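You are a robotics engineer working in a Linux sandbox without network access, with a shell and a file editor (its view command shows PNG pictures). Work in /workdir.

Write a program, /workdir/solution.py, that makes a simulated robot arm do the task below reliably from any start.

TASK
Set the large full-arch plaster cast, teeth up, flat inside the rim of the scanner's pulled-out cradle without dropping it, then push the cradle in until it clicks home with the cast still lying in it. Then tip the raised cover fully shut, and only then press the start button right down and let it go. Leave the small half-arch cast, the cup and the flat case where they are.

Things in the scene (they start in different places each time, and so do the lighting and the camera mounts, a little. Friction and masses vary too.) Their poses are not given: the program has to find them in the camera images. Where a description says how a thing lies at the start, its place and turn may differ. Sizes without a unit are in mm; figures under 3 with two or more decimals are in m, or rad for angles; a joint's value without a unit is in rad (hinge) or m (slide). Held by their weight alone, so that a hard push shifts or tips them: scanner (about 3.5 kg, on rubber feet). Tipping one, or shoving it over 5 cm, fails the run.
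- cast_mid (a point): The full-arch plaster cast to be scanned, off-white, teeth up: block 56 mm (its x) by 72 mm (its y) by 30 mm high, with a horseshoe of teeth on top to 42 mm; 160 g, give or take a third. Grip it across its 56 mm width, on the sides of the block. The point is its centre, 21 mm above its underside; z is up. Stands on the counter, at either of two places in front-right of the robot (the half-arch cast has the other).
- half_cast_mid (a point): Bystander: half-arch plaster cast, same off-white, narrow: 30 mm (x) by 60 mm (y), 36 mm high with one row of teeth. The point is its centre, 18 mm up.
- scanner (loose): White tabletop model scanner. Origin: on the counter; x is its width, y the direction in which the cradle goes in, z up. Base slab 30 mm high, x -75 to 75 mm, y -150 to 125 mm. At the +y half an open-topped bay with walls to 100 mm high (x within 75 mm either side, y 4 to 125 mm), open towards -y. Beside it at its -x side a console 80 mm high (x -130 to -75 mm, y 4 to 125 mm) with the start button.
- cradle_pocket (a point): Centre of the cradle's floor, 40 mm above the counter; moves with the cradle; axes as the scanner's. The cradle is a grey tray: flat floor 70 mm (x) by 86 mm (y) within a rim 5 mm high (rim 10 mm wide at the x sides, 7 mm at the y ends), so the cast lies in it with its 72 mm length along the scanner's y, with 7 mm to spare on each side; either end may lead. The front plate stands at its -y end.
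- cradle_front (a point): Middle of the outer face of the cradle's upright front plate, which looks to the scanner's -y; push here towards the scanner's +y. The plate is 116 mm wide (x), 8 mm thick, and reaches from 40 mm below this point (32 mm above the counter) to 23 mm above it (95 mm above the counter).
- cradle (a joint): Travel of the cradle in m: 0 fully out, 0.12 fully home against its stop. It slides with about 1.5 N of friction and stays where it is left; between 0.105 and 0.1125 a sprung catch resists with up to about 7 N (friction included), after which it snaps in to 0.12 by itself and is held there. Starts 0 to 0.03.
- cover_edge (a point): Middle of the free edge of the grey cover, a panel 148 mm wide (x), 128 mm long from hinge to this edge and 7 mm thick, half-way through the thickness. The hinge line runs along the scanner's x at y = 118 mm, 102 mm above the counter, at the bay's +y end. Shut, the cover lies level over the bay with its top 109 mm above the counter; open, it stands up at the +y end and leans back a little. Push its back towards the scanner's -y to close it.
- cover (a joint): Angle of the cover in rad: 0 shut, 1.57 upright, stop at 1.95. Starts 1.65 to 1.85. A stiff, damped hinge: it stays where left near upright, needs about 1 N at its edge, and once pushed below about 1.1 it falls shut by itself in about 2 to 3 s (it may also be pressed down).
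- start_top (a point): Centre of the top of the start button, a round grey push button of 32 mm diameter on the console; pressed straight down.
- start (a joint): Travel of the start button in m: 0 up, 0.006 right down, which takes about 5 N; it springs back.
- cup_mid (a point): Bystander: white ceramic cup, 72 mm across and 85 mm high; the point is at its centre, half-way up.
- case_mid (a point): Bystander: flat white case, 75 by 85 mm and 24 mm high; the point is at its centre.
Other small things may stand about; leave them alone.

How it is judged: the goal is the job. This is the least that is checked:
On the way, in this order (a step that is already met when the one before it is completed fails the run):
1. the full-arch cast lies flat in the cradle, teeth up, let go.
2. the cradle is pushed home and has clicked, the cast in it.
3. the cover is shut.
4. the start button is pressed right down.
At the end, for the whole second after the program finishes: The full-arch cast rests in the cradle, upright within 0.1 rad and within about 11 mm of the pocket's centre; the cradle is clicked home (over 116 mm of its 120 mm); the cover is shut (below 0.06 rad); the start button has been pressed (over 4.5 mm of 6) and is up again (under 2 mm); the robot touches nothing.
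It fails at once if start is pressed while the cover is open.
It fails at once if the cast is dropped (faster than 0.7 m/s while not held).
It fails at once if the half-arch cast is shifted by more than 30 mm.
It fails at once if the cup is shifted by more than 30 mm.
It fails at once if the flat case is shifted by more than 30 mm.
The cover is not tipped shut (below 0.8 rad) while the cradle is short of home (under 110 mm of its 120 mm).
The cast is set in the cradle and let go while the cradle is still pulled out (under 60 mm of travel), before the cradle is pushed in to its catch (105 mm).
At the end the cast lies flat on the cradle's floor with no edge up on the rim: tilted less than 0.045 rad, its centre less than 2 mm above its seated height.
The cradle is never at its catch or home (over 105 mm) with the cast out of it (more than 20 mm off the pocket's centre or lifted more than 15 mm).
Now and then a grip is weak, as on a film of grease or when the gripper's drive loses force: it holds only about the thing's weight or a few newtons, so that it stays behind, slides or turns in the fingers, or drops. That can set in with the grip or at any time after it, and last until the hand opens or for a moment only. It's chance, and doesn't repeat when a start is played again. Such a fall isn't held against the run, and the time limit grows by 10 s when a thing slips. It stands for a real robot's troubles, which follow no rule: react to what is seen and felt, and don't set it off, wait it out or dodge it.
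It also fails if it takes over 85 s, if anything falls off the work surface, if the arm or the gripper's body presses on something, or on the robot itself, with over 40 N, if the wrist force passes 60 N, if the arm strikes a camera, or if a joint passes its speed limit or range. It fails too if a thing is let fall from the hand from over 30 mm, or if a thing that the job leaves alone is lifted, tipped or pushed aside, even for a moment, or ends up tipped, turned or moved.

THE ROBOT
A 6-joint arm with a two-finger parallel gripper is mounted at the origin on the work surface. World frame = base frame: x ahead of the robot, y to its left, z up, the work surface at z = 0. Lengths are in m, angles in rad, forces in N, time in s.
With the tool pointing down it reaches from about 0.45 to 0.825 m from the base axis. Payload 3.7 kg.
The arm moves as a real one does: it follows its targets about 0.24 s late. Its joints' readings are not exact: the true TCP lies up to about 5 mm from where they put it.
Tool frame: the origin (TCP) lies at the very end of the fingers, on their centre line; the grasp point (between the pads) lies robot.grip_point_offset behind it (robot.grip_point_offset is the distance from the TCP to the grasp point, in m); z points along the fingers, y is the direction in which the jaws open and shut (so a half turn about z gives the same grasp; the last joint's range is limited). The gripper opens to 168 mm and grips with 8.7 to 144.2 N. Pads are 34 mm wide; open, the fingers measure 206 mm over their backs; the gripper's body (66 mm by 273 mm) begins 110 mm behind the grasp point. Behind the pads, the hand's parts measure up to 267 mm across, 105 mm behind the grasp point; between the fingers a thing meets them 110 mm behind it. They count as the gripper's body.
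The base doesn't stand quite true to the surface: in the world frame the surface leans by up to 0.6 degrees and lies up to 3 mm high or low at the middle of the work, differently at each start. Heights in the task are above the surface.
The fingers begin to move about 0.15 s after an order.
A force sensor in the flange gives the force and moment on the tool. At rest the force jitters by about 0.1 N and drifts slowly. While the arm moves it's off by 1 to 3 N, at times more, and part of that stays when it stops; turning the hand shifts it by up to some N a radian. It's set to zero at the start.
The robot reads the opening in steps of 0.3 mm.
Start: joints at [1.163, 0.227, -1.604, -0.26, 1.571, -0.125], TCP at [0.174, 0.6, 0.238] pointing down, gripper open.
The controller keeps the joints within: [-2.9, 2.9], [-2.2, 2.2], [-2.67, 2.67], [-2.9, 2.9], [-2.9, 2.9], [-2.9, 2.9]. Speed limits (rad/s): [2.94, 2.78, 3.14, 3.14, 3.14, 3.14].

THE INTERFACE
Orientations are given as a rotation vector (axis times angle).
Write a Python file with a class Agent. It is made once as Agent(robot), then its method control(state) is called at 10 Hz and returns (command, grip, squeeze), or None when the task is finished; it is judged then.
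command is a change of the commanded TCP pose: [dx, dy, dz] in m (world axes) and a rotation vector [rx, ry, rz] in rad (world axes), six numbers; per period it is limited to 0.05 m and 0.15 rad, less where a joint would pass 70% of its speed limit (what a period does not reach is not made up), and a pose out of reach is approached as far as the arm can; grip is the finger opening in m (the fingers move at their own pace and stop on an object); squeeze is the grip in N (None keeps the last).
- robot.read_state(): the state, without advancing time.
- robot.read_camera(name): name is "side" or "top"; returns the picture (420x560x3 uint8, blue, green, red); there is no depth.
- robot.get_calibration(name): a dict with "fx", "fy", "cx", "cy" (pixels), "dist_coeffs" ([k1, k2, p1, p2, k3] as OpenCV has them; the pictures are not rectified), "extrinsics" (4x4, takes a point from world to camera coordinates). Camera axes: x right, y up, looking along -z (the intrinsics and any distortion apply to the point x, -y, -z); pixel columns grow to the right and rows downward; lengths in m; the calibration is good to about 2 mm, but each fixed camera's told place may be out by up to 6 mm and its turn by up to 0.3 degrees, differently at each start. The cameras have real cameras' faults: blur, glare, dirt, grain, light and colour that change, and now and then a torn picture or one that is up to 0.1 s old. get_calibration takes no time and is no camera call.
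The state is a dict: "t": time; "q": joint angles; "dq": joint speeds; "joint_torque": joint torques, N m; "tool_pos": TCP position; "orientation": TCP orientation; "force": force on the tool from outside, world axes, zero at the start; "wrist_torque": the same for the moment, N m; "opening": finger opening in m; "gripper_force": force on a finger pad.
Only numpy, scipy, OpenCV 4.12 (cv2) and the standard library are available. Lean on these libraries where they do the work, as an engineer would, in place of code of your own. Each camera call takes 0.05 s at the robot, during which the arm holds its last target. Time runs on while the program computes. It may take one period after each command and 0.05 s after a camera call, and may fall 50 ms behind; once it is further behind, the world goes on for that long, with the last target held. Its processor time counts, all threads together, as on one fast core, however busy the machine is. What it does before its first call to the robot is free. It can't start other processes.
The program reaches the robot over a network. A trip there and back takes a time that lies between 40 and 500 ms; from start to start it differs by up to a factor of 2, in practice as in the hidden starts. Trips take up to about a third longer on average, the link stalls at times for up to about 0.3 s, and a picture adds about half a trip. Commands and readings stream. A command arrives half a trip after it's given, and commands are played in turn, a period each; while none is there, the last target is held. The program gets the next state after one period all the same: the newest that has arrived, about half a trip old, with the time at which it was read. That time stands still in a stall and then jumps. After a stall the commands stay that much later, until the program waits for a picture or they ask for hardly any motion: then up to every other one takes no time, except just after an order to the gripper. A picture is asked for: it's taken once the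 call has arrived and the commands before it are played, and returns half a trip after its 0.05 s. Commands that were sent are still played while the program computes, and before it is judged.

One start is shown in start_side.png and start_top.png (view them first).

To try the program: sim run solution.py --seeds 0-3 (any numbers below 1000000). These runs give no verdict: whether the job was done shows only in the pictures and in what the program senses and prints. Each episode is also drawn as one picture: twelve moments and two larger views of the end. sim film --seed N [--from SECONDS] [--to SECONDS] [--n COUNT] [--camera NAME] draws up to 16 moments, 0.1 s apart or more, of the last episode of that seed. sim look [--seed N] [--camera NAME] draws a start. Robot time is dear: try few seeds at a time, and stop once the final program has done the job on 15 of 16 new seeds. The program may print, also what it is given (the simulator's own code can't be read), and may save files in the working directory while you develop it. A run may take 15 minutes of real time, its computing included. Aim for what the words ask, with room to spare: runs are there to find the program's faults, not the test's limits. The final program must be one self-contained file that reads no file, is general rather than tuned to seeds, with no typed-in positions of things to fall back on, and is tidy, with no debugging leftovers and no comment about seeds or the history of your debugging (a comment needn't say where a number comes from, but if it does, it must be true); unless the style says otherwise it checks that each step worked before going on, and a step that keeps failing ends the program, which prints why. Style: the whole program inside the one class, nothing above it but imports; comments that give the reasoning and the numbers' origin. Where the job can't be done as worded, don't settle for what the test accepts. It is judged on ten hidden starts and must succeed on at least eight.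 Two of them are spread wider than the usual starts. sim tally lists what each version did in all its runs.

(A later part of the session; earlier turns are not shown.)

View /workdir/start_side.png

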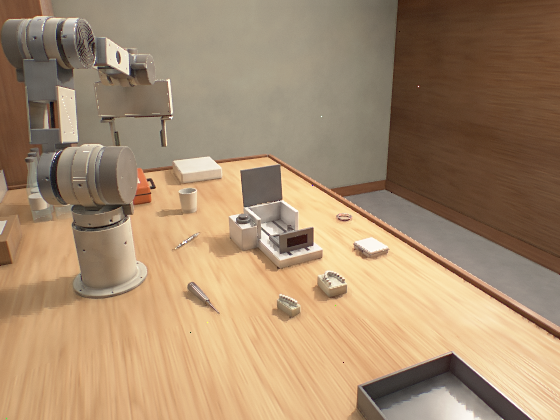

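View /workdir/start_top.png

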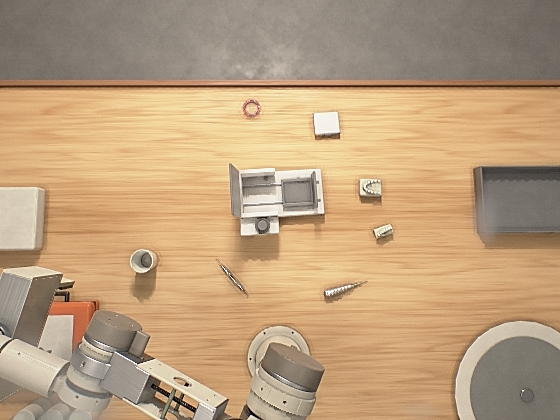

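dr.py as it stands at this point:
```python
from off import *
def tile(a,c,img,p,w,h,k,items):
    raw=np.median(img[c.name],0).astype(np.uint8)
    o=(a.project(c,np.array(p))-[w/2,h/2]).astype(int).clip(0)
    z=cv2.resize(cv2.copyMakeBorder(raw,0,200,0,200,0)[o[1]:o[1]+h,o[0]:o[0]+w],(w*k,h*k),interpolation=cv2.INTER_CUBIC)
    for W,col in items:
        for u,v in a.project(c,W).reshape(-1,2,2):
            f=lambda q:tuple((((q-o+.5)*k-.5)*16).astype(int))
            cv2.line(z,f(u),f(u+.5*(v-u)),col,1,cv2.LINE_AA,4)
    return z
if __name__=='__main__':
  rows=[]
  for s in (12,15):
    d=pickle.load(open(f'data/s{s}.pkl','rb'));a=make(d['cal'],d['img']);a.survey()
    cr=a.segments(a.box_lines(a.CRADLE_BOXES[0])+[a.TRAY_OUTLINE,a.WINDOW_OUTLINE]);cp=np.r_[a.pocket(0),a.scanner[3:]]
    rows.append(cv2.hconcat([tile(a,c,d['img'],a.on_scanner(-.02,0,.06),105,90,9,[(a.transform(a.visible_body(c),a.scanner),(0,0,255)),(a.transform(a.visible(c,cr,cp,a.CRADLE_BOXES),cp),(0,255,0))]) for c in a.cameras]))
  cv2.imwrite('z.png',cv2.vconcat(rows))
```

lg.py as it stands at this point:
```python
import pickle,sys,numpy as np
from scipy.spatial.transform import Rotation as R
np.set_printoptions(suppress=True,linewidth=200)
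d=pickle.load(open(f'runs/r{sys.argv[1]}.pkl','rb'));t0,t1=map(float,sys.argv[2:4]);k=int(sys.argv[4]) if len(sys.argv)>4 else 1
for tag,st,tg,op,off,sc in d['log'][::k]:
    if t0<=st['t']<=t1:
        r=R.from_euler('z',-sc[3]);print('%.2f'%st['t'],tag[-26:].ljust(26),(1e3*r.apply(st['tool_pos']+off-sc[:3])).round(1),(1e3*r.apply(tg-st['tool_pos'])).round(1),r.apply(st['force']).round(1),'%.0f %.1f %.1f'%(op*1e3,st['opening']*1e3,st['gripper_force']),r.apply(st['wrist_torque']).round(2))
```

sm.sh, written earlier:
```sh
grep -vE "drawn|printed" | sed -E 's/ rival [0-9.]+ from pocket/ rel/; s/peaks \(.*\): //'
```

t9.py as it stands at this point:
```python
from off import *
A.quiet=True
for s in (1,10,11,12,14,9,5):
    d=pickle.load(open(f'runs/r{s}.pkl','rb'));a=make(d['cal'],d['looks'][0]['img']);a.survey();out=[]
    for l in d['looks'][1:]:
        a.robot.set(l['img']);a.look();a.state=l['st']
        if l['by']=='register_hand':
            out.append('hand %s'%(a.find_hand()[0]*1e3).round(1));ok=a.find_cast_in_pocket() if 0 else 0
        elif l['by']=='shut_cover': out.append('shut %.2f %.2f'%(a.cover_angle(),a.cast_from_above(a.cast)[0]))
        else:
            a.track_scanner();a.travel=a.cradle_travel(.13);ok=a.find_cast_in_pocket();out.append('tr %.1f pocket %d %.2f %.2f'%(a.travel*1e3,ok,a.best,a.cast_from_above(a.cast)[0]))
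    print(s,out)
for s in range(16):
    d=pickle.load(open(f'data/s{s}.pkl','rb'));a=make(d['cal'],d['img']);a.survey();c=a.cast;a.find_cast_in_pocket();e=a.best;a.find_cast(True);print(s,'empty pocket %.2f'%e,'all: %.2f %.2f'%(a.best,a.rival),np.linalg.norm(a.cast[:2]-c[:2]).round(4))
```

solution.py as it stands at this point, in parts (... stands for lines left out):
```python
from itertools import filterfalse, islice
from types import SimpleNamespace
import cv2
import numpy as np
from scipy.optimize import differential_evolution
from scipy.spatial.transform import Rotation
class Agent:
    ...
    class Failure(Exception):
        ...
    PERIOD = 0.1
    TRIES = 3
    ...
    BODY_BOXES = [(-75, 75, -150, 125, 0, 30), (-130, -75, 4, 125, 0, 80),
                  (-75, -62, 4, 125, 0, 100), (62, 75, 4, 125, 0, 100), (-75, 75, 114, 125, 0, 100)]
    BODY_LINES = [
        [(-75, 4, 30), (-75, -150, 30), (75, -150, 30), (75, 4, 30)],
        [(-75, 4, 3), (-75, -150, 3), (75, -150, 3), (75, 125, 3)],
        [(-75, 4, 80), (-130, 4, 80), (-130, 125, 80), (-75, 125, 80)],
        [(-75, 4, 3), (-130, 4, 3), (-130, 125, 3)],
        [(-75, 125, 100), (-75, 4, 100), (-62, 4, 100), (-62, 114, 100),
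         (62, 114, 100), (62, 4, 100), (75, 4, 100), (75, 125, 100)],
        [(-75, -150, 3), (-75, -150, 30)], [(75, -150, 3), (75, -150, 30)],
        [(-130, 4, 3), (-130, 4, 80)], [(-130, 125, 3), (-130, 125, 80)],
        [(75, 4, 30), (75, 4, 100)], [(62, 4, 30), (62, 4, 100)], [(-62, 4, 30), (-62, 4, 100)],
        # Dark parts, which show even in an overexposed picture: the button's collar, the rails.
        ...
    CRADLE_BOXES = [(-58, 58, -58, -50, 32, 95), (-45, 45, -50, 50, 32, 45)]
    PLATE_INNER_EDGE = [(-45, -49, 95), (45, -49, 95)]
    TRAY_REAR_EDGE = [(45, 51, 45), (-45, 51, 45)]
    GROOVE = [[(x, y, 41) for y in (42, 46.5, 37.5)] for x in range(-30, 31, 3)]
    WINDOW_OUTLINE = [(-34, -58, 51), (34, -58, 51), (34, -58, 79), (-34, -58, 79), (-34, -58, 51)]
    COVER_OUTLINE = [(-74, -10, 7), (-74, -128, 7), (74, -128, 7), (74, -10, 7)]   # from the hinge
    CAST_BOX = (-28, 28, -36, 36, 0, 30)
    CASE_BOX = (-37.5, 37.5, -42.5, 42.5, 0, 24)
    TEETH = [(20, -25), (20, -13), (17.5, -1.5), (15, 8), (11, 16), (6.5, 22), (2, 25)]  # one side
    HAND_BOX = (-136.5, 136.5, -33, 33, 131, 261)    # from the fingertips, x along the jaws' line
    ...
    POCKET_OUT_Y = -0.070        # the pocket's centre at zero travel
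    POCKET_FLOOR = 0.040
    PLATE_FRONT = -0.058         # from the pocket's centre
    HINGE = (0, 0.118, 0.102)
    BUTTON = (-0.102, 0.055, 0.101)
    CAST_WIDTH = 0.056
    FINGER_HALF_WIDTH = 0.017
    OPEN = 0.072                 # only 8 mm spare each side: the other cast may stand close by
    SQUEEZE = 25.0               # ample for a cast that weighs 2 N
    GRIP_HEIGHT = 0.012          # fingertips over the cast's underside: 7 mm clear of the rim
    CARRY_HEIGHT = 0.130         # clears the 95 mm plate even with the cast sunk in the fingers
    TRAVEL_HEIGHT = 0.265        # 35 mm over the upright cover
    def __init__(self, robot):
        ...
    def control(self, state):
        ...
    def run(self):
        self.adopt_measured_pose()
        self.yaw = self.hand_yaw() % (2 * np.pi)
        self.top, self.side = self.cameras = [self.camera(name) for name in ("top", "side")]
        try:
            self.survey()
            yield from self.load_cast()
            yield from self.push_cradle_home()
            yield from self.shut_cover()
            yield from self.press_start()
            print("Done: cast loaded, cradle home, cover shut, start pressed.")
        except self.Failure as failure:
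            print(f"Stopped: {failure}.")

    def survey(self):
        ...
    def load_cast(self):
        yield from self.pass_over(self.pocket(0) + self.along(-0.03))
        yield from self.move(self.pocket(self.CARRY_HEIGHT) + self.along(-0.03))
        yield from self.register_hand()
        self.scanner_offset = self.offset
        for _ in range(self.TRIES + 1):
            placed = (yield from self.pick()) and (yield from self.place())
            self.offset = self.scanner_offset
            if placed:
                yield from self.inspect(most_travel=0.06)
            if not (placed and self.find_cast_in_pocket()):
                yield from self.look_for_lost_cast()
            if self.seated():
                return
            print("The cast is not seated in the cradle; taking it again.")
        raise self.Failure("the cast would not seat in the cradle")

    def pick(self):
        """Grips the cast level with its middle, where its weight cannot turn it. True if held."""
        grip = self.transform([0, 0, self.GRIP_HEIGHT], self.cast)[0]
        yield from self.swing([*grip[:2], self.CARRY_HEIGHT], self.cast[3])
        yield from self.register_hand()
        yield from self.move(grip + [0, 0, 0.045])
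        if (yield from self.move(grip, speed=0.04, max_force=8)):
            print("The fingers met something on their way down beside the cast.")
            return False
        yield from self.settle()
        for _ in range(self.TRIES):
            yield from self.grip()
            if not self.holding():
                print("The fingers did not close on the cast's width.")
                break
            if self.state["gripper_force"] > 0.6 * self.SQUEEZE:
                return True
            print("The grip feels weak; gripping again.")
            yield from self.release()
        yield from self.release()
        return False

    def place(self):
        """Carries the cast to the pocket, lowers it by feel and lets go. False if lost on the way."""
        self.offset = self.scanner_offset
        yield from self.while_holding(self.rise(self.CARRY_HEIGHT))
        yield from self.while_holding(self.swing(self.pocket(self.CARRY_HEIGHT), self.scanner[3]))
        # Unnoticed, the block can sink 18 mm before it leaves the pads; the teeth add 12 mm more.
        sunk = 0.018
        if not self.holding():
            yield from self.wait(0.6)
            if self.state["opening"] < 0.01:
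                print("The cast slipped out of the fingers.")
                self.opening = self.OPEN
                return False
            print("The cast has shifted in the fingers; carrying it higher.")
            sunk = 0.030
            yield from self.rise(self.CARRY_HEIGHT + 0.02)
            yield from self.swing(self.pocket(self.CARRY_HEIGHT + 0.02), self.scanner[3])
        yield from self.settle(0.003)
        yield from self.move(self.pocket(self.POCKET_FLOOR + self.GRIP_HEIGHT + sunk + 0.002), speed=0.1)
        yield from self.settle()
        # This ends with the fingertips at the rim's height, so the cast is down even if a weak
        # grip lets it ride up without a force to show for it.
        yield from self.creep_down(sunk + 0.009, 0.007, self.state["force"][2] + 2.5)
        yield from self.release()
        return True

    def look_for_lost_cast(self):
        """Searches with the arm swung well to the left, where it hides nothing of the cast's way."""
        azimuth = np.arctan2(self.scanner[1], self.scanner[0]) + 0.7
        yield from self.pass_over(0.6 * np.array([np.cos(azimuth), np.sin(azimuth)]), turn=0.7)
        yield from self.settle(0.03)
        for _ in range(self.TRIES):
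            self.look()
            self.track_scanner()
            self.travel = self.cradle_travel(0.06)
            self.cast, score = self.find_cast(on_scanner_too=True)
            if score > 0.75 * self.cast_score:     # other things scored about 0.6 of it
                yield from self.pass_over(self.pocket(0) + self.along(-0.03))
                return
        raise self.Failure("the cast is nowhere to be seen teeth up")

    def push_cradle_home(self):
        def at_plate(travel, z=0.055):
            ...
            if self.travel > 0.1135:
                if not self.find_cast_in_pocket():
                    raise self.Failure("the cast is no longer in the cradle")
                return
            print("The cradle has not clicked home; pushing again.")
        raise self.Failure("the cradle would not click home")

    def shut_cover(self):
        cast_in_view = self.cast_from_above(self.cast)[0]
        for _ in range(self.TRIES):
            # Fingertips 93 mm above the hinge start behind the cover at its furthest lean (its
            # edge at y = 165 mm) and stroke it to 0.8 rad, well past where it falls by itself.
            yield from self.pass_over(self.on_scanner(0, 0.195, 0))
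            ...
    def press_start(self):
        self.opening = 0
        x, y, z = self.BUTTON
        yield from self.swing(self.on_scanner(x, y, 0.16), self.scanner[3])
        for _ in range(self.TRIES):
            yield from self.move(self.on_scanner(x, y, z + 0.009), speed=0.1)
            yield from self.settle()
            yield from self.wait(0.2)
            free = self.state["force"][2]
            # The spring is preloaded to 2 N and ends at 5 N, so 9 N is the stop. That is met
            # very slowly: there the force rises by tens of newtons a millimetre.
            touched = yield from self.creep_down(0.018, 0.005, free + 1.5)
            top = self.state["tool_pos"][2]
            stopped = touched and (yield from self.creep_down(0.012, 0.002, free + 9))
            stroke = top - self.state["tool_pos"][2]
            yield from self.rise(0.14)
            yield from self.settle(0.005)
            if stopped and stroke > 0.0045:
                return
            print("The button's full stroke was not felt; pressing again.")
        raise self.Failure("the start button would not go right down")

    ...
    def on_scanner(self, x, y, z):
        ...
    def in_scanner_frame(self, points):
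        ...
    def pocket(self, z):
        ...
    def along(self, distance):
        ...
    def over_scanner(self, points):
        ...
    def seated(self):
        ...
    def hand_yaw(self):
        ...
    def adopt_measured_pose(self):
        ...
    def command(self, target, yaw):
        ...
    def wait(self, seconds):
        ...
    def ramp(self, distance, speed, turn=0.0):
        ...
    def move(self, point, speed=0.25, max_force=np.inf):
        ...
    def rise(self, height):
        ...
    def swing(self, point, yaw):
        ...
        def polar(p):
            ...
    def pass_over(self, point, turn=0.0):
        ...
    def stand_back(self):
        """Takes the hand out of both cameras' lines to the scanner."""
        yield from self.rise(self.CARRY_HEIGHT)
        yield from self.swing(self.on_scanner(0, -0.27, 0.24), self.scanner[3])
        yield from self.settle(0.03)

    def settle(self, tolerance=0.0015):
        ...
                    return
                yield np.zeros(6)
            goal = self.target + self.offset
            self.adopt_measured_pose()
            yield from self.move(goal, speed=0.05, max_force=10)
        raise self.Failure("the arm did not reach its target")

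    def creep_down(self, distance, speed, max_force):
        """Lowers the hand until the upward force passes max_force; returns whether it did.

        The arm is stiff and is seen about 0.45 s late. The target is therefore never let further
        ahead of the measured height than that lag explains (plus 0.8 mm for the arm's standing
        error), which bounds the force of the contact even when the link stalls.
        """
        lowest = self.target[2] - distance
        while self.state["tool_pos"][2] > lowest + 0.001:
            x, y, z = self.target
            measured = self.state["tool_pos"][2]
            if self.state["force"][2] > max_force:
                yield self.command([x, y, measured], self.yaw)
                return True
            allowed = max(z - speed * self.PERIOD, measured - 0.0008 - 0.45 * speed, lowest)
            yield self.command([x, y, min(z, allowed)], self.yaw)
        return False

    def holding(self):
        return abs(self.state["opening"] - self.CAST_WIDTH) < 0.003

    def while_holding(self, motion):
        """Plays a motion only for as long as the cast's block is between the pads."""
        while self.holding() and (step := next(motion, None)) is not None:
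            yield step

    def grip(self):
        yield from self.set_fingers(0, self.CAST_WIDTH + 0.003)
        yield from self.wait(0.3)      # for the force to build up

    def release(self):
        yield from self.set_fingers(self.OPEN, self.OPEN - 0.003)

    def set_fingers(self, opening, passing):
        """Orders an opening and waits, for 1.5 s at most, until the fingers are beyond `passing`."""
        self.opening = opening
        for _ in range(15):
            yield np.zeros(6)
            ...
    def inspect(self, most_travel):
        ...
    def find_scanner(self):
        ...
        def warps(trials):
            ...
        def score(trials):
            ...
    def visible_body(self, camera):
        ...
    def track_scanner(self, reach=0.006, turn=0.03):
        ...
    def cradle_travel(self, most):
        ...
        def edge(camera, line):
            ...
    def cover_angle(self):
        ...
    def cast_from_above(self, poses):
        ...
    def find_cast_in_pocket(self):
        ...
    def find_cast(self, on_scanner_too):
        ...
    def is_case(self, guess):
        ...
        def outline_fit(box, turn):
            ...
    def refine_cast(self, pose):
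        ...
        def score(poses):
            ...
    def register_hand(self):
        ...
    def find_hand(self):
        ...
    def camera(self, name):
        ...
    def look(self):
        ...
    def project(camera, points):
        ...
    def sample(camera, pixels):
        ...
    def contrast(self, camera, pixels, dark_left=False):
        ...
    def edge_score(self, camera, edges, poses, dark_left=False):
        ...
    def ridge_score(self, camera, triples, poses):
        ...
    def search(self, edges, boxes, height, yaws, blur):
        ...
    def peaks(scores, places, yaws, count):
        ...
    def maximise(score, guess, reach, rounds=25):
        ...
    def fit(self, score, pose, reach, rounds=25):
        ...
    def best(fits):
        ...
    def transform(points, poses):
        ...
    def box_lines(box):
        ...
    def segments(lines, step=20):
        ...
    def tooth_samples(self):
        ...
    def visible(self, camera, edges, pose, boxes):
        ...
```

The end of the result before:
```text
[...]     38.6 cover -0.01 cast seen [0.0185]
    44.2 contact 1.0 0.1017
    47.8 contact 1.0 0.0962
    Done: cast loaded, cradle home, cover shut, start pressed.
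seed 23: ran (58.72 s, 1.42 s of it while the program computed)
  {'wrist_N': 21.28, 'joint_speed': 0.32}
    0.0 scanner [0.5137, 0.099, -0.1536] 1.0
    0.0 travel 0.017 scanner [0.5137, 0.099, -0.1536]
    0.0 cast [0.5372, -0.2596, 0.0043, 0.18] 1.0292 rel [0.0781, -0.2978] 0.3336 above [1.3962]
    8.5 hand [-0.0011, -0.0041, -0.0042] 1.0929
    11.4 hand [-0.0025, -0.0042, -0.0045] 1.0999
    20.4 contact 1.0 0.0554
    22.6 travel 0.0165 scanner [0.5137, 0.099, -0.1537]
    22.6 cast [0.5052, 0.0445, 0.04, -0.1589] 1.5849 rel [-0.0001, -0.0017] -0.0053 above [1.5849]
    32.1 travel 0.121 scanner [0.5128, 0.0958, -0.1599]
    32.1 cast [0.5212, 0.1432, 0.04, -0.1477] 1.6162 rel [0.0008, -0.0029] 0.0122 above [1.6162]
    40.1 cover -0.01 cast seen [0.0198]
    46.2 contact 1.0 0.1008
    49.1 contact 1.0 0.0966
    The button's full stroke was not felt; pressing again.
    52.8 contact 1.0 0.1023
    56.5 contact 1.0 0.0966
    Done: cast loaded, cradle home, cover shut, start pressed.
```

```bash
cd /workdir; cat > pk.py <<'E'
from dr import *
import sys
tiles=[]
for s in sys.argv[1:]:
    d=pickle.load(open(f'runs/r{s}.pkl','rb'));L=d['log'];pk={};prev=None
    for i,(tag,st,*_) in enumerate(L):
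        k='/'.join(tag.split('/')[:2]) if tag.startswith('load') else tag.split('/')[0]
        if k!=prev: base=st['force'] if k!='load_cast/inspect' else base;prev=k
        pk[k]=max(pk.get(k,0),np.linalg.norm(st['force']-base).round(1).item())
    print(s,{k.split('/')[-1]:v for k,v in pk.items() if v>6},'T',L[-1][1]['t'])
    a=make(d['cal'],d['looks'][0]['img']);a.quiet=True;a.look();a.find_scanner()
    ins=[l for l in d['looks'] if l['by']=='inspect'];cv=[l for l in d['looks'] if l['by']=='shut_cover']
    if len(ins)>1 and cv:
        p=a.on_scanner(-.02,0,.06)
        t=cv2.hconcat([tile(a,a.top,ins[-2]['img'],p,100,80,2,[]),tile(a,a.top,ins[-1]['img'],p,100,80,2,[]),tile(a,a.side,cv[-1]['img'],p,100,80,2,[])]);cv2.putText(t,s,(3,15),0,.5,(255,0,0),2);tiles.append(t)
while len(tiles)%2: tiles.append(tiles[0]*0)
cv2.imwrite('z.png',cv2.resize(cv2.vconcat([cv2.hconcat(tiles[i:i+2]) for i in range(0,len(tiles),2)]),None,fx=1.5,fy=1.5,interpolation=cv2.INTER_CUBIC))
E
python3 pk.py 20 21 22 23; python3 lg.py 23 44.6 46.6; python3 lg.py 21 27 30.2
```

View /workdir/z.png

```text
20 {'pass_over': 8.5, 'pick': 8.1, 'place': 13.3, 'inspect': 10.8, 'push_cradle_home': 12.1, 'press_start': 17.8} T 49.975
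21 {'place': 18.5, 'inspect': 6.4, 'push_cradle_home': 11.4, 'press_start': 17.7} T 48.8833
22 {'pick': 6.8, 'place': 13.7, 'inspect': 9.9, 'push_cradle_home': 12.9, 'press_start': 20.4} T 48.625
23 {'pass_over': 8.7, 'place': 12.6, 'inspect': 8.8, 'push_cradle_home': 11.2, 'press_start': 21.8} T 57.325
44.62 tart/creep_down/creep_down [-102.    55.2  108.7] [-0.  -0.2 -2.2] [-7.6 -3.6 -0. ] 0 0.6 0.0 [-0.01 -0.05 -0.15]
44.73 tart/creep_down/creep_down [-102.    55.2  108.2] [-0.  -0.2 -2.2] [-7.7 -3.6  0.2] 0 0.6 0.0 [ 0.   -0.05 -0.14]
44.83 tart/creep_down/creep_down [-102.    55.2  107.7] [-0.  -0.2 -2.2] [-7.2 -3.9  0.1] 0 0.6 0.0 [ 0.   -0.05 -0.16]
44.92 tart/creep_down/creep_down [-102.    55.2  107.2] [-0.  -0.2 -2.2] [-7.4 -3.9  0.1] 0 0.6 0.0 [-0.   -0.05 -0.15]
45.02 tart/creep_down/creep_down [-102.    55.2  106.7] [-0.  -0.2 -2.2] [-7.6 -4.   0.3] 0 0.6 0.0 [ 0.   -0.07 -0.16]
45.12 tart/creep_down/creep_down [-102.    55.2  106.2] [-0.  -0.2 -2.2] [-7.8 -4.   0.3] 0 0.6 0.0 [ 0.   -0.06 -0.16]
45.23 tart/creep_down/creep_down [-102.    55.2  105.7] [-0.  -0.2 -2.2] [-7.2 -4.1  0.7] 0 0.6 0.0 [-0.   -0.06 -0.15]
45.33 tart/creep_down/creep_down [-102.    55.2  105.2] [-0.  -0.2 -2.2] [-7.2 -3.6  0.6] 0 0.6 0.0 [ 0.   -0.06 -0.15]
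45.42 tart/creep_down/creep_down [-102.    55.2  104.7] [-0.  -0.2 -2.2] [-7.6 -3.6  0.5] 0 0.6 0.0 [-0.   -0.07 -0.14]
45.52 tart/creep_down/creep_down [-102.    55.2  104.2] [-0.  -0.2 -2.2] [-7.2 -3.6  0.3] 0 0.6 0.0 [-0.   -0.05 -0.15]
45.62 tart/creep_down/creep_down [-102.    55.2  103.7] [-0.  -0.2 -2.2] [-7.4 -3.7 -0.1] 0 0.6 0.0 [-0.01 -0.05 -0.15]
45.73 tart/creep_down/creep_down [-102.    55.2  103.2] [-0.  -0.2 -2.2] [-7.6 -3.5 -0.2] 0 0.6 0.0 [-0.   -0.04 -0.15]
45.83 tart/creep_down/creep_down [-101.9   55.2  102.8] [-0.1 -0.2 -2.3] [-8.3 -4.2  1.6] 0 0.6 0.7 [-0.12  0.23 -0.15]
45.92 tart/creep_down/creep_down [-101.9   55.2  102.3] [-0.1 -0.2 -2.3] [-8.4 -4.2  1.9] 0 0.6 0.8 [-0.13  0.21 -0.16]
46.02 tart/creep_down/creep_down [-101.9   55.2  101.8] [-0.1 -0.2 -2.3] [-9.1 -4.5  1.8] 0 0.6 1.0 [-0.12  0.24 -0.16]
46.12 tart/creep_down/creep_down [-101.9   55.2  101.3] [-0.1 -0.2  0. ] [-9.2 -4.4  2.9] 0 0.6 1.1 [-0.13  0.24 -0.15]
46.23 tart/creep_down/creep_down [-101.9   55.2  100.8] [-0.1 -0.2  0.3] [-9.  -4.1  2.6] 0 0.6 1.3 [-0.14  0.26 -0.15]
46.33 tart/creep_down/creep_down [-101.9   55.2  100.3] [-0.1 -0.2  0.6] [-8.5 -3.7  2.9] 0 0.6 1.4 [-0.1   0.07 -0.14]
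46.42 tart/creep_down/creep_down [-101.9   55.2  100.3] [-0.1 -0.2  0.4] [-8.1 -3.9  3.1] 0 0.6 1.4 [-0.06 -0.04 -0.15]
46.52 tart/creep_down/creep_down [-102.    55.1  100.4] [ 0.  -0.1  0.1] [-4.6 -2.2  3.2] 0 0.6 1.4 [ 0.29 -0.97 -0.13]
27.03 push_cradle_home/move      [  0.1 -91.9  55.1] [-0.1 27.3 -0.1] [-3.2 -4.  -0.8] 30 30.1 0.9 [-0.48  0.39 -0.04]
27.13 push_cradle_home/move      [  0.  -84.8  55. ] [-0.  25.6 -0. ] [-3.  -3.8 -0.4] 30 30.1 0.9 [-0.48  0.36 -0.03]
27.23 push_cradle_home/move      [  0.  -77.8  55. ] [-0.  23.2 -0. ] [-1.8 -3.  -1.1] 30 30.1 0.9 [-0.49  0.32 -0.03]
27.33 push_cradle_home/move      [  0.1 -71.1  55.1] [-0.1 20.1 -0.1] [-1.8 -4.2 -1.7] 30 30.1 0.9 [-0.46  0.26 -0.05]
27.43 push_cradle_home/move      [  0.1 -65.1  55.1] [-0.1 16.3 -0.1] [-1.9 -4.1 -1.4] 30 30.1 0.9 [-0.46  0.22 -0.05]
27.53 push_cradle_home/move      [  0.1 -59.7  55.1] [-0.1 11.7 -0.1] [-2.  -3.1 -1.8] 30 30.1 0.9 [-0.45  0.17 -0.03]
27.63 push_cradle_home/move      [  0.1 -55.2  55.1] [-0.1  7.5 -0.1] [-2.  -3.6 -2.1] 30 30.1 0.8 [-0.43  0.13 -0.03]
27.73 push_cradle_home/move      [  0.1 -51.9  55.1] [-0.1  4.9 -0.1] [-0.8 -3.  -1.8] 30 30.1 0.8 [-0.41  0.09 -0.05]
27.83 push_cradle_home/move      [  0.1 -49.8  55.1] [-0.1  3.9 -0.1] [-1.8 -3.2 -1.1] 30 30.1 0.8 [-0.39  0.08 -0.04]
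27.93 push_cradle_home/move      [  0.1 -48.6  55.2] [-0.1  4.2 -0.2] [-1.7 -3.5 -1.6] 30 30.1 0.8 [-0.42  0.17 -0.04]
28.03 push_cradle_home/move      [  0.1 -47.8  55.2] [-0.1  5.2 -0.2] [-2.3 -3.4 -1.1] 30 30.1 0.8 [-0.42  0.21 -0.03]
28.13 push_cradle_home/move      [  0.1 -46.9  55.2] [-0.1  6.2 -0.2] [-1.7 -3.3 -1.2] 30 30.1 0.8 [-0.45  0.25 -0.04]
28.23 push_cradle_home/move      [  0.1 -45.6  55.2] [-0.1  7.  -0.2] [-1.3 -3.4 -0.9] 30 30.1 0.8 [-0.43  0.26 -0.06]
28.33 push_cradle_home/move      [  0.1 -44.1  55.2] [-0.1  7.6 -0.2] [-1.6 -3.1 -1.1] 30 30.1 0.8 [-0.44  0.21 -0.04]
28.43 push_cradle_home/move      [  0.1 -42.4  55.2] [-0.1  8.  -0.2] [-1.8 -3.2 -1.4] 30 30.1 0.8 [-0.44  0.18 -0.04]
28.53 push_cradle_home/move      [  0.1 -40.4  55.2] [-0.1  8.2 -0.2] [-2.2 -3.7 -1. ] 30 30.1 0.8 [-0.42  0.13 -0.04]
28.63 push_cradle_home/move      [  0.2 -39.2  55.1] [-0.2  8.8 -0.1] [ -5.8 -11.4   4.5] 30 30.1 4.2 [-2.19  1.07 -0.19]
28.73 push_cradle_home/move      [  0.3 -37.8  55.1] [-0.3  9.2 -0.1] [ -6.8 -11.7   5.4] 30 29.8 4.8 [-2.3   1.32 -0.21]
28.83 push_cradle_home/move      [  0.2 -35.6  55.1] [-0.2  8.5 -0.1] [-5.8 -8.7  2.9] 30 30.1 3.5 [-1.73  1.   -0.15]
28.93 push_cradle_home/move      [  0.1 -33.   55.1] [-0.1  7.  -0.1] [-2.8 -4.9 -0.3] 30 30.1 1.7 [-0.83  0.35 -0.08]
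29.03 push_cradle_home/move      [  0.1 -30.2  55.2] [-0.1  4.9 -0.2] [-0.8 -2.7  0.1] 30 30.1 0.3 [-0.1   0.07 -0.05]
29.13 push_cradle_home/move      [  0.2 -28.1  55.4] [-0.2  3.1 -0.4] [-1.2 -1.9 -0.2] 30 30.1 0.0 [ 0.03 -0.05 -0.  ]
29.23 push_cradle_home/wait      [  0.1 -26.7  55.3] [-0.1  1.7 -0.3] [-1.  -1.7 -0.1] 30 30.1 0.0 [ 0.02 -0.03  0.  ]
29.33 push_cradle_home/wait      [  0.  -25.7  55.2] [-0.   0.7 -0.2] [-1.  -1.5  0.2] 30 30.1 0.0 [ 0.03 -0.04 -0.01]
29.43 push_cradle_home/wait      [ -0.  -25.1  55.2] [ 0.   0.1 -0.2] [-0.3 -1.7 -0.5] 30 30.1 0.0 [ 0.02 -0.02 -0.02]
29.53 push_cradle_home/wait      [  0.  -24.9  55.2] [-0.  -0.1 -0.2] [-0.7 -2.   0.2] 30 30.1 0.1 [-0.05  0.02 -0.03]
29.63 push_cradle_home/wait      [  0.  -24.9  55.2] [-0.  -0.1 -0.2] [-0.8 -2.1  0.3] 30 30.1 0.2 [-0.07  0.03 -0.02]
29.73 push_cradle_home/wait      [  0.  -24.9  55.2] [-0.  -0.1 -0.2] [-1.  -2.2  0.1] 30 30.1 0.2 [-0.08  0.05 -0.03]
29.83 push_cradle_home/move      [  0.  -24.9  55.1] [-0.  -4.  -0.1] [-0.9 -2.1  0.1] 30 30.1 0.2 [-0.1   0.08 -0.03]
29.93 push_cradle_home/move      [  0.1 -24.9  55.1] [ -0.1 -12.6  -0.1] [-0.9 -2.3  0.2] 30 30.1 0.2 [-0.11  0.08 -0.02]
30.03 push_cradle_home/move      [  0.  -24.9  55.1] [ -0.  -21.2  -0.1] [-0.9 -1.9  0.1] 30 30.1 0.2 [-0.1   0.07 -0.02]
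30.13 push_cradle_home/move      [  0.1 -25.9  55. ] [ -0.1 -24.1   0. ] [-0.7 -0.6 -0.2] 30 30.1 0.0 [ 0.13 -0.06 -0.  ]
```

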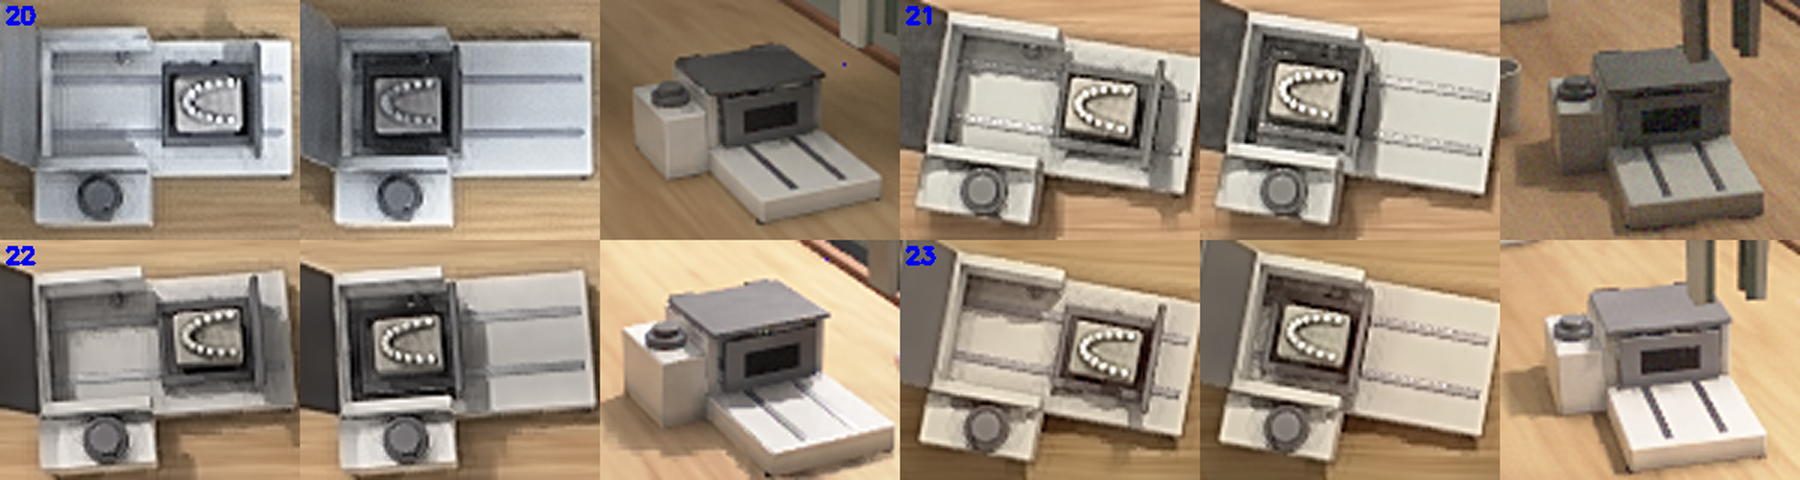

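```bash
cd /workdir; python3 - <<'E'
s=open('solution.py').read()
s=s.replace('self.on_scanner(0, -0.27, 0.24)','self.on_scanner(0, -0.27, self.TRAVEL_HEIGHT)')
s=s.replace('''        yield from self.creep_down(sunk + 0.009, 0.007, self.state["force"][2] + 2.5)''','''        free = yield from self.free_force()
        yield from self.creep_down(sunk + 0.009, 0.007, free + 4)''')
s=s.replace('''        yield from self.settle()
        # This ends''','''        # This ends''')
s=s.replace('''            yield from self.settle()
            yield from self.wait(0.2)
            free = self.state["force"][2]
            # The spring is preloaded to 2 N and ends at 5 N, so 9 N is the stop. That is met
''','''            free = yield from self.free_force()
            # The spring starts near 2 N and ends at 5 N, so 9 N is the stop. That is met
''').replace("free + 1.5)","free + 1.3)").replace("self.creep_down(0.012, 0.002","self.creep_down(0.018, 0.002")
s=s.replace("if stopped and stroke > 0.0045:","if stopped and stroke > 0.0035:    # of 6 mm; the light first touch can be felt 2 mm late")
s=s.replace('''    def creep_down(self''','''    def free_force(self):
        """Comes to rest and returns the upward force read there, as the sensor's zero wanders."""
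        yield from self.settle()
        readings = []
        for _ in range(3):
            yield np.zeros(6)
            readings.append(self.state["force"][2])
        return np.mean(readings)

    def creep_down(self''')
open('solution.py','w').write(s)
E
cat > inj.txt <<'E'
Logged=Agent
class Agent(Logged):
    done=False;n=0
    def pocket(s,z):
        p=super().pocket(z)
        if MODE=='rim' and 'place' in s.stack0() and not s.done: p=p+s.on_scanner(.011,.003,0)-s.scanner[:3]
        return p
    def stack0(s):
        import sys; return sys._getframe(2).f_code.co_name
    def control(s,st):
        out=super().control(st)
        if out is None: return out
        if MODE=='rim':
            if 'inspect' in s.stack(): s.done=True
        elif not s.done and 'place' in s.stack() and s.in_scanner_frame(s.target+s.offset)[1]>MODE:
            s.n+=1
            if s.n>2: s.done=True
            return out[0],.064,out[2]
        return out
E
cat > gi.sh <<'E'
(cat solution.py wrap.txt; echo "MODE=$2"; cat inj.txt) > dev.py; sim run dev.py --seeds $1 | grep -v '^1 run'; mv runs/new_*.pkl runs/r$1.pkl
E
(bash gi.sh 2 "'rim'"; bash gi.sh 4 -0.30; bash gi.sh 7 -0.075; bash gi.sh 6 -0.15) | bash sm.sh; ls -t pics | head -4
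```

```text
seed 2: ran (67.78 s, 1.21 s of it while the program computed)
  {'wrist_N': 20.48, 'joint_speed': 0.28}
    0.0 scanner [0.5088, 0.1677, -0.1632] 1.0
    0.0 travel 0.0195 scanner [0.5088, 0.1677, -0.1632]
    0.0 cast [0.4801, -0.4067, -0.0018, 6.1243] 0.9898 rel [0.0651, -0.5209] 0.0042 above [1.2914]
    7.9 hand [0.0039, 0.001, -0.0028] 1.1169
    11.4 hand [0.0035, 0.0013, -0.0043] 1.0505
    The grip feels weak; gripping again.
    22.2 contact 1.0 0.0607
    24.5 travel 0.019 scanner [0.5089, 0.1676, -0.1648]
    24.5 cast [0.5109, 0.1167, 0.04, -0.1594] 1.5031 rel [0.0103, 0.0011] 0.0054 above [1.5031]
    The cast is not seated in the cradle; taking it again.
    28.2 hand [0.0043, 0.0014, -0.0035] 1.1221
    37.3 contact 1.0 0.053
    39.7 travel 0.019 scanner [0.5089, 0.1676, -0.1648]
    39.7 cast [0.5028, 0.1181, 0.04, -0.1426] 1.5194 rel [0.0021, 0.0012] 0.0222 above [1.5194]
    49.1 travel 0.1215 scanner [0.509, 0.1681, -0.162]
    49.1 cast [0.5192, 0.2183, 0.04, -0.1374] 1.5716 rel [0.002, -0.0003] 0.0246 above [1.5716]
    56.3 cover -0.01 cast seen [0.0829]
    62.0 contact 1.0 0.1021
    65.6 contact 1.0 0.097
    Done: cast loaded, cradle home, cover shut, start pressed.
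seed 4: ran (64.08 s, 1.93 s of it while the program computed)
  {'wrist_N': 16.96, 'joint_speed': 0.26}
    0.0 scanner [0.6085, 0.1252, -0.1753] 1.0
    0.0 travel 0.0165 scanner [0.6085, 0.1252, -0.1753]
    0.0 cast [0.5566, -0.3385, 0.0024, 6.1674] 0.8902 rel [0.0298, -0.4121] 0.0595 above [1.2559]
    8.1 hand [-0.0053, -0.0011, -0.0048] 1.0789
    11.0 hand [-0.0044, 0.0004, -0.0063] 0.9109
    The cast slipped out of the fingers.
    19.0 travel 0.0165 scanner [0.6085, 0.1251, -0.1746]
    19.0 cast [0.5758, -0.1999, 0.0036, 6.1883] 0.9046 rel [0.0243, -0.2723] 0.0797 above [1.1787]
    The cast is not seated in the cradle; taking it again.
    24.7 hand [-0.0046, 0.0008, -0.0053] 0.9204
    34.1 contact 1.0 0.0567
    36.3 travel 0.017 scanner [0.6083, 0.1249, -0.1739]
    36.3 cast [0.5975, 0.0737, 0.04, -0.1411] 1.2596 rel [-0.0018, 0.0007] 0.0328 above [1.2596]
    45.8 travel 0.1185 scanner [0.6083, 0.1253, -0.1719]
    45.8 cast [0.6147, 0.1729, 0.04, -0.1714] 1.4218 rel [-0.0018, -0.0005] 0.0006 above [1.4218]
    52.7 cover -0.01 cast seen [0.0176]
    58.1 contact 1.0 0.103
    61.9 contact 1.0 0.0974
    Done: cast loaded, cradle home, cover shut, start pressed.
seed 7: stopped at 17.96 s: the force at the wrist passed 60 N (17.96 s, 1.71 s of it while the program computed)
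  {'wrist_N': 60.36, 'joint_speed': 0.27}
    0.0 scanner [0.5302, 0.0044, -0.0992] 1.0
    0.0 travel 0.0065 scanner [0.5302, 0.0044, -0.0992]
    0.0 cast [0.6236, -0.2895, 0.0038, 6.2294] 0.8721 rel [0.122, -0.2197] 0.0455 above [1.3399]
    8.7 hand [-0.0052, -0.0006, -0.0042] 0.9087
    11.8 hand [-0.003, 0.001, -0.0019] 0.9511
seed 6: ran (24.47 s, 3.16 s of it while the program computed)
  {'wrist_N': 5.77, 'joint_speed': 0.26}
    0.0 scanner [0.5657, 0.1691, -0.048] 1.0
    0.0 travel 0.0285 scanner [0.5657, 0.1691, -0.048]
    0.0 cast [0.5651, -0.2165, 0.0045, 5.5536] 0.9856 rel [0.0179, -0.3437] -0.6816 above [1.338]
    7.7 hand [-0.0048, -0.0017, -0.005] 0.9124
    10.5 hand [-0.0047, -0.0004, -0.0023] 0.9899
    The cast slipped out of the fingers.
    18.3 travel 0.028 scanner [0.5656, 0.1695, -0.0511]
    18.3 cast [0.5657, -0.0755, 0.0068, 6.0017] 0.6216 rel [0.0126, -0.2026] -0.2303 above [0.8052]
    18.3 travel 0.028 scanner [0.5656, 0.1695, -0.0511]
    18.3 cast [0.5647, -0.0819, 0.0079, 2.9304] 0.5698 rel [0.0119, -0.2091] -0.1601 above [0.7197]
    18.3 travel 0.028 scanner [0.5656, 0.1695, -0.0511]
    18.3 cast [0.5664, -0.0745, 0.0065, 6.0134] 0.6057 rel [0.0132, -0.2016] -0.2187 above [0.7459]
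    Stopped: the cast is nowhere to be seen teeth up.
film_35_6.png
film_34_7.png
film_33_4.png
film_32_2.png
mv: cannot stat 'runs/new_*.pkl': No such file or directory
```

```bash
cd /workdir; python3 - <<'E'
from dr import *
d=pickle.load(open('runs/r6.pkl','rb'));a=make(d['cal'],d['looks'][0]['img']);a.quiet=True;a.survey();l=d['looks'][-1]
cv2.imwrite('z.png',cv2.hconcat([tile(a,c,l['img'],a.on_scanner(0,-.13,.03),110,85,7,[]) for c in a.cameras]))
E
sim film --seed 7 --from 16 --to 17.9 --n 8 --camera side; python3 lg.py 6 13.5 15.6
```

View /workdir/z.png

```text
picture: /workdir/pics/part_0_7.png
13.50 d_cast/place/while_holding [  18.1 -386.4   14.2] [-0.2 -0.1 22.7] [-5.3 -4.4  4.6] 0 55.9 25.0 [0.12 0.66 0.18]
13.60 d_cast/place/while_holding [  18.1 -386.4   14.2] [-0.2 -0.1 45.4] [-5.3 -4.3  5.2] 0 55.9 25.0 [0.17 0.75 0.18]
13.70 d_cast/place/while_holding [  17.5 -386.1   14.3] [ 0.5 -0.4 70. ] [-3.3 -5.7 -2.5] 0 55.9 25.0 [-0.24  0.02  0.17]
13.80 d_cast/place/while_holding [  15.3 -385.1   17.9] [ 2.6 -1.4 89.1] [-4.2 -5.4 -3.8] 0 55.9 25.0 [-0.16  0.16  0.18]
13.90 d_cast/place/while_holding [  15.6 -385.2   31. ] [ 2.4 -1.3 92.6] [-4.1 -5.5 -3.2] 0 55.9 25.0 [-0.21  0.08  0.18]
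13.99 d_cast/place/while_holding [  16.7 -385.7   49. ] [ 1.3 -0.7 81. ] [-4.2 -4.3 -2.9] 0 55.9 25.0 [-0.2   0.07  0.17]
14.10 d_cast/place/while_holding [  17.9 -386.3   73.6] [ 1.7  6.7 56.4] [-4.4 -5.3 -1.3] 0 55.9 25.0 [-0.19  0.09  0.17]
14.20 d_cast/place/while_holding [  18.7 -386.7   95.9] [ 4.9 26.1 34.1] [-3.4 -4.9  0.2] 0 55.9 25.0 [-0.2   0.09  0.17]
14.30 d_cast/place/while_holding [  19.3 -387.   113.8] [ 9.4 55.2 16.2] [-4.1 -5.1  1. ] 0 55.9 25.0 [-0.16  0.1   0.18]
14.40 d_cast/place/while_holding [  19.3 -386.1  124.2] [13.7 90.7  5.8] [-4.7 -7.   0.3] 0 55.9 25.0 [-0.38  0.15  0.18]
14.49 d_cast/place/while_holding [  19.8 -380.2  127.1] [ 15.4 126.    2.9] [-4.  -7.8  0.1] 0 55.9 25.0 [-0.48  0.19  0.18]
14.59 d_cast/place/while_holding [  22.8 -365.3  127.9] [ 11.7 154.6   2.1] [-3.5 -7.8 -1. ] 0 55.9 25.0 [-0.5   0.13  0.18]
14.70 d_cast/place/while_holding [  27.7 -338.9  128.6] [  2.8 171.3   1.4] [-2.3 -8.4 -1.2] 0 55.9 25.0 [-0.44  0.09  0.19]
14.80 d_cast/place/while_holding [  31.7 -306.7  128.7] [ -7.7 179.2   1.3] [-3.3 -7.2 -1.5] 0 55.9 25.0 [-0.39  0.04  0.19]
14.90 d_cast/place/while_holding [  34.3 -268.9  128.7] [-18.3 176.1   1.3] [-3.6 -7.  -1.6] 0 55.9 25.0 [-0.33 -0.01  0.2 ]
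15.00 d_cast/place/while_holding [  34.7 -227.8  128.8] [-26.6 162.2   1.2] [-3.1 -7.2 -0.9] 0 55.9 25.0 [-0.27 -0.05  0.21]
15.10 d_cast/place/while_holding [  32.3 -185.8  128.9] [-30.  138.    1.1] [-1.4 -5.1  0.4] 0 57.8 0.0 [-0.16 -0.02  0.19]
15.19 load_cast/place/wait       [  27.8 -149.   129.2] [-25.5 101.1   0.8] [-0.9 -4.7 -0.5] 0 62.9 0.0 [-0.07 -0.01  0.2 ]
15.30 load_cast/place/wait       [  20.2 -109.9  129.3] [-17.9  62.    0.7] [-2.  -5.7  0.2] 0 63.8 0.0 [-0.05  0.02  0.22]
15.40 load_cast/place/wait       [ 12.6 -80.5 129.3] [-10.4  32.6   0.7] [-1.6 -3.4 -0.6] 0 62.3 0.0 [0.05 0.06 0.22]
15.50 load_cast/place/wait       [  6.7 -60.8 129.4] [-4.4 12.9  0.6] [-2.6 -4.   0.3] 0 49.6 0.0 [0.14 0.14 0.23]
15.59 load_cast/place/wait       [  4.1 -52.8 129.6] [-1.9  5.   0.4] [-2.2 -4.8 -0.4] 0 35.6 0.0 [-0.03  0.08  0.22]
```

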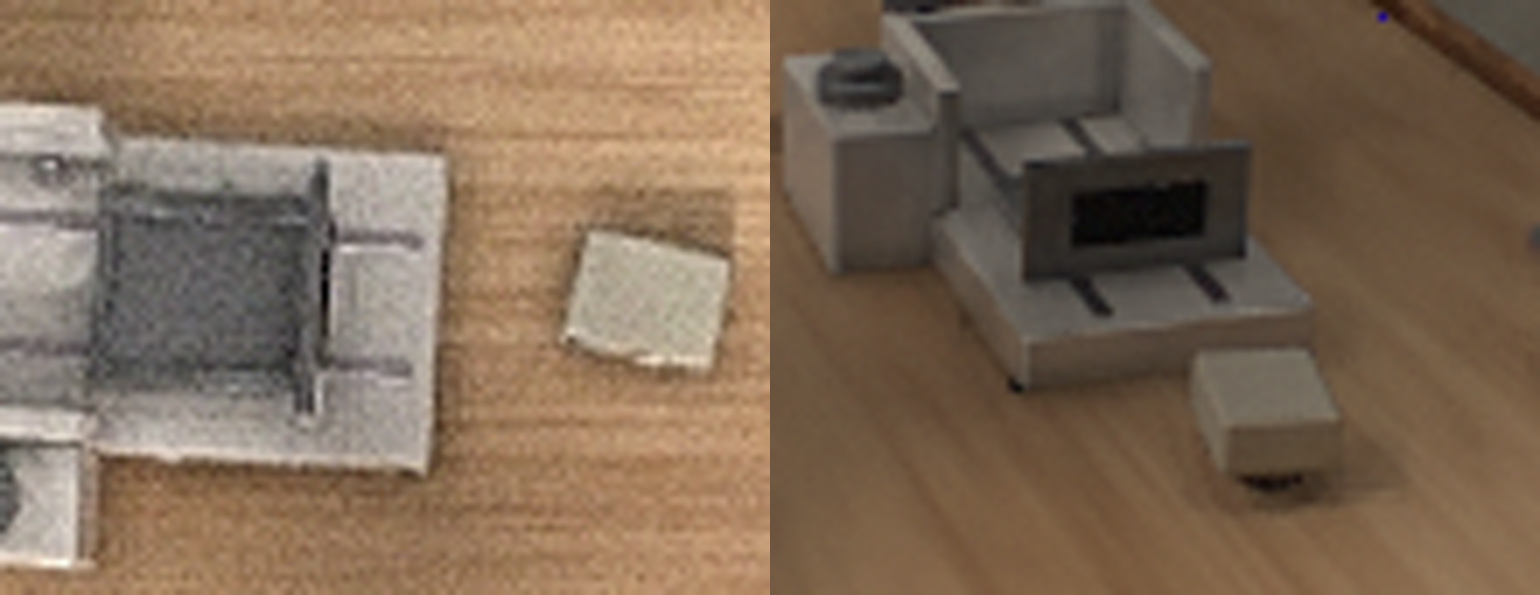

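```bash
cd /workdir; python3 - <<'E'
s=open('solution.py').read()
a=s.index("    def place(self):");b=s.index("    def look_for_lost_cast")
s=s[:a]+'''    def place(self):
        """Sets the cast down in the pocket, unless it slips out on the way.

        Returns whether the hand was over the scanner when it parted with the cast.
        """
        self.offset = self.scanner_offset
        for step in self.carry_to_pocket():
            yield step
            if self.state["opening"] < self.CAST_WIDTH - 0.003:
                print("The cast slipped out of the fingers.")
                x, y, z = self.target      # call off what is left of any descent
                yield self.command([x, y, max(z, self.state["tool_pos"][2])], self.yaw)
                break
        yield from self.release()
        return self.over_scanner(self.state["tool_pos"] + self.offset)

    def carry_to_pocket(self):
        yield from self.rise(self.CARRY_HEIGHT)
        yield from self.swing(self.pocket(self.CARRY_HEIGHT), self.scanner[3])
        yield from self.settle(0.003)
        # Unnoticed, the block can sink 18 mm before it leaves the pads, so feeling starts 20 mm
        # up. The way there is slow enough to stop short of a cast that has just fallen.
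        yield from self.move(self.pocket(self.POCKET_FLOOR + self.GRIP_HEIGHT + 0.020), speed=0.03)
        free = yield from self.free_force()
        # At most this ends with the fingertips at the rim's height, so the cast is down even if
        # a weak grip lets it ride up without a force to show for it.
        yield from self.creep_down(0.027, 0.007, free + 4)

'''+s[b:]
a=s.index("    def holding(self):");b=s.index("    def release(self)")
s=s[:a]+'''    def grip(self):
        # Aiming only 5 mm under the cast's width gives the full squeeze, and fingers that lose
        # the cast neither snatch at its teeth nor shut in its way.
        yield from self.set_fingers(self.CAST_WIDTH - 0.005, self.CAST_WIDTH + 0.003)
        yield from self.wait(0.3)      # for the force to build up

'''+s[b:]
s=s.replace("            if not self.holding():\n",'            if abs(self.state["opening"] - self.CAST_WIDTH) > 0.003:\n')
s=s.replace('''            placed = (yield from self.pick()) and (yield from self.place())
''','''            delivered = (yield from self.pick()) and (yield from self.place())
''').replace("if placed:","if delivered:").replace("(placed and","(delivered and")
open('solution.py','w').write(s)
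E
sed -i "s/'place' in s.stack0()/'carry' in s.stack0()/" inj.txt
(bash gi.sh 7 -0.075; bash gi.sh 8 -0.048 ) | bash sm.sh; python3 lg.py 7 12.9 19 2
```

```text
seed 7: stopped at 23.67 s: the force at the wrist passed 60 N (23.67 s, 1.47 s of it while the program computed)
  {'wrist_N': 60.07, 'joint_speed': 0.27}
    0.0 scanner [0.5302, 0.0044, -0.0992] 1.0
    0.0 travel 0.0065 scanner [0.5302, 0.0044, -0.0992]
    0.0 cast [0.6236, -0.2895, 0.0038, 6.2294] 0.8721 rel [0.122, -0.2197] 0.0455 above [1.3399]
    8.2 hand [-0.0052, -0.0006, -0.0041] 0.9096
    11.1 hand [-0.003, 0.001, -0.0018] 0.953
    The cast slipped out of the fingers.
    18.3 travel 0.0075 scanner [0.5302, 0.0044, -0.0991]
    18.3 cast [0.5362, -0.0439, 0.04, -0.0744] 1.1065 rel [0.0107, 0.0151] 0.0247 above [1.1065]
    The cast is not seated in the cradle; taking it again.
    22.0 hand [-0.0048, -0.0017, -0.0039] 0.9554
seed 8: ran (64.01 s, 1.61 s of it while the program computed)
  {'wrist_N': 17.36, 'joint_speed': 0.26}
    0.0 scanner [0.6026, 0.0608, 0.1133] 1.0
    0.0 travel 0.026 scanner [0.6026, 0.0608, 0.1133]
    0.0 cast [0.5636, -0.2694, 0.0036, 6.2176] 0.8991 rel [-0.0761, -0.2797] -0.1789 above [1.2706]
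    8.2 hand [-0.0007, -0.0029, -0.0012] 1.0143
    11.1 hand [-0.001, -0.0023, -0.0011] 1.0779
    The cast slipped out of the fingers.
    18.7 travel 0.026 scanner [0.6026, 0.0605, 0.1124]
    18.7 cast [0.6007, 0.017, 0.04, 0.1036] 1.4849 rel [-0.0068, 0.001] -0.0088 above [1.4849]
    The cast is not seated in the cradle; taking it again.
    22.5 hand [-0.0013, -0.0039, -0.0011] 1.003
    32.7 contact 1.0 0.0529
    34.9 travel 0.026 scanner [0.6005, 0.0599, 0.1072]
    34.9 cast [0.606, 0.0154, 0.04, 0.1139] 1.4741 rel [0.0007, -0.0008] 0.0067 above [1.4741]
    44.2 travel 0.1185 scanner [0.6005, 0.0602, 0.1093]
    44.2 cast [0.596, 0.1083, 0.04, 0.092] 1.436 rel [0.0008, -0.0001] -0.0174 above [1.436]
    51.4 cover -0.02 cast seen [0.0326]
    57.0 contact 1.0 0.1035
    61.8 contact 1.0 0.0979
    Done: cast loaded, cradle home, cover shut, start pressed.
mv: cannot stat 'runs/new_*.pkl': No such file or directory
Traceback (most recent call last):
  File "/workdir/lg.py", line 4, in <module>
    d=pickle.load(open(f'runs/r{sys.argv[1]}.pkl','rb'));t0,t1=map(float,sys.argv[2:4]);k=int(sys.argv[4]) if len(sys.argv)>4 else 1
                  ~~~~^^^^^^^^^^^^^^^^^^^^^^^^^^^^^^^^^
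FileNotFoundError: [Errno 2] No such file or directory: 'runs/r7.pkl'
```

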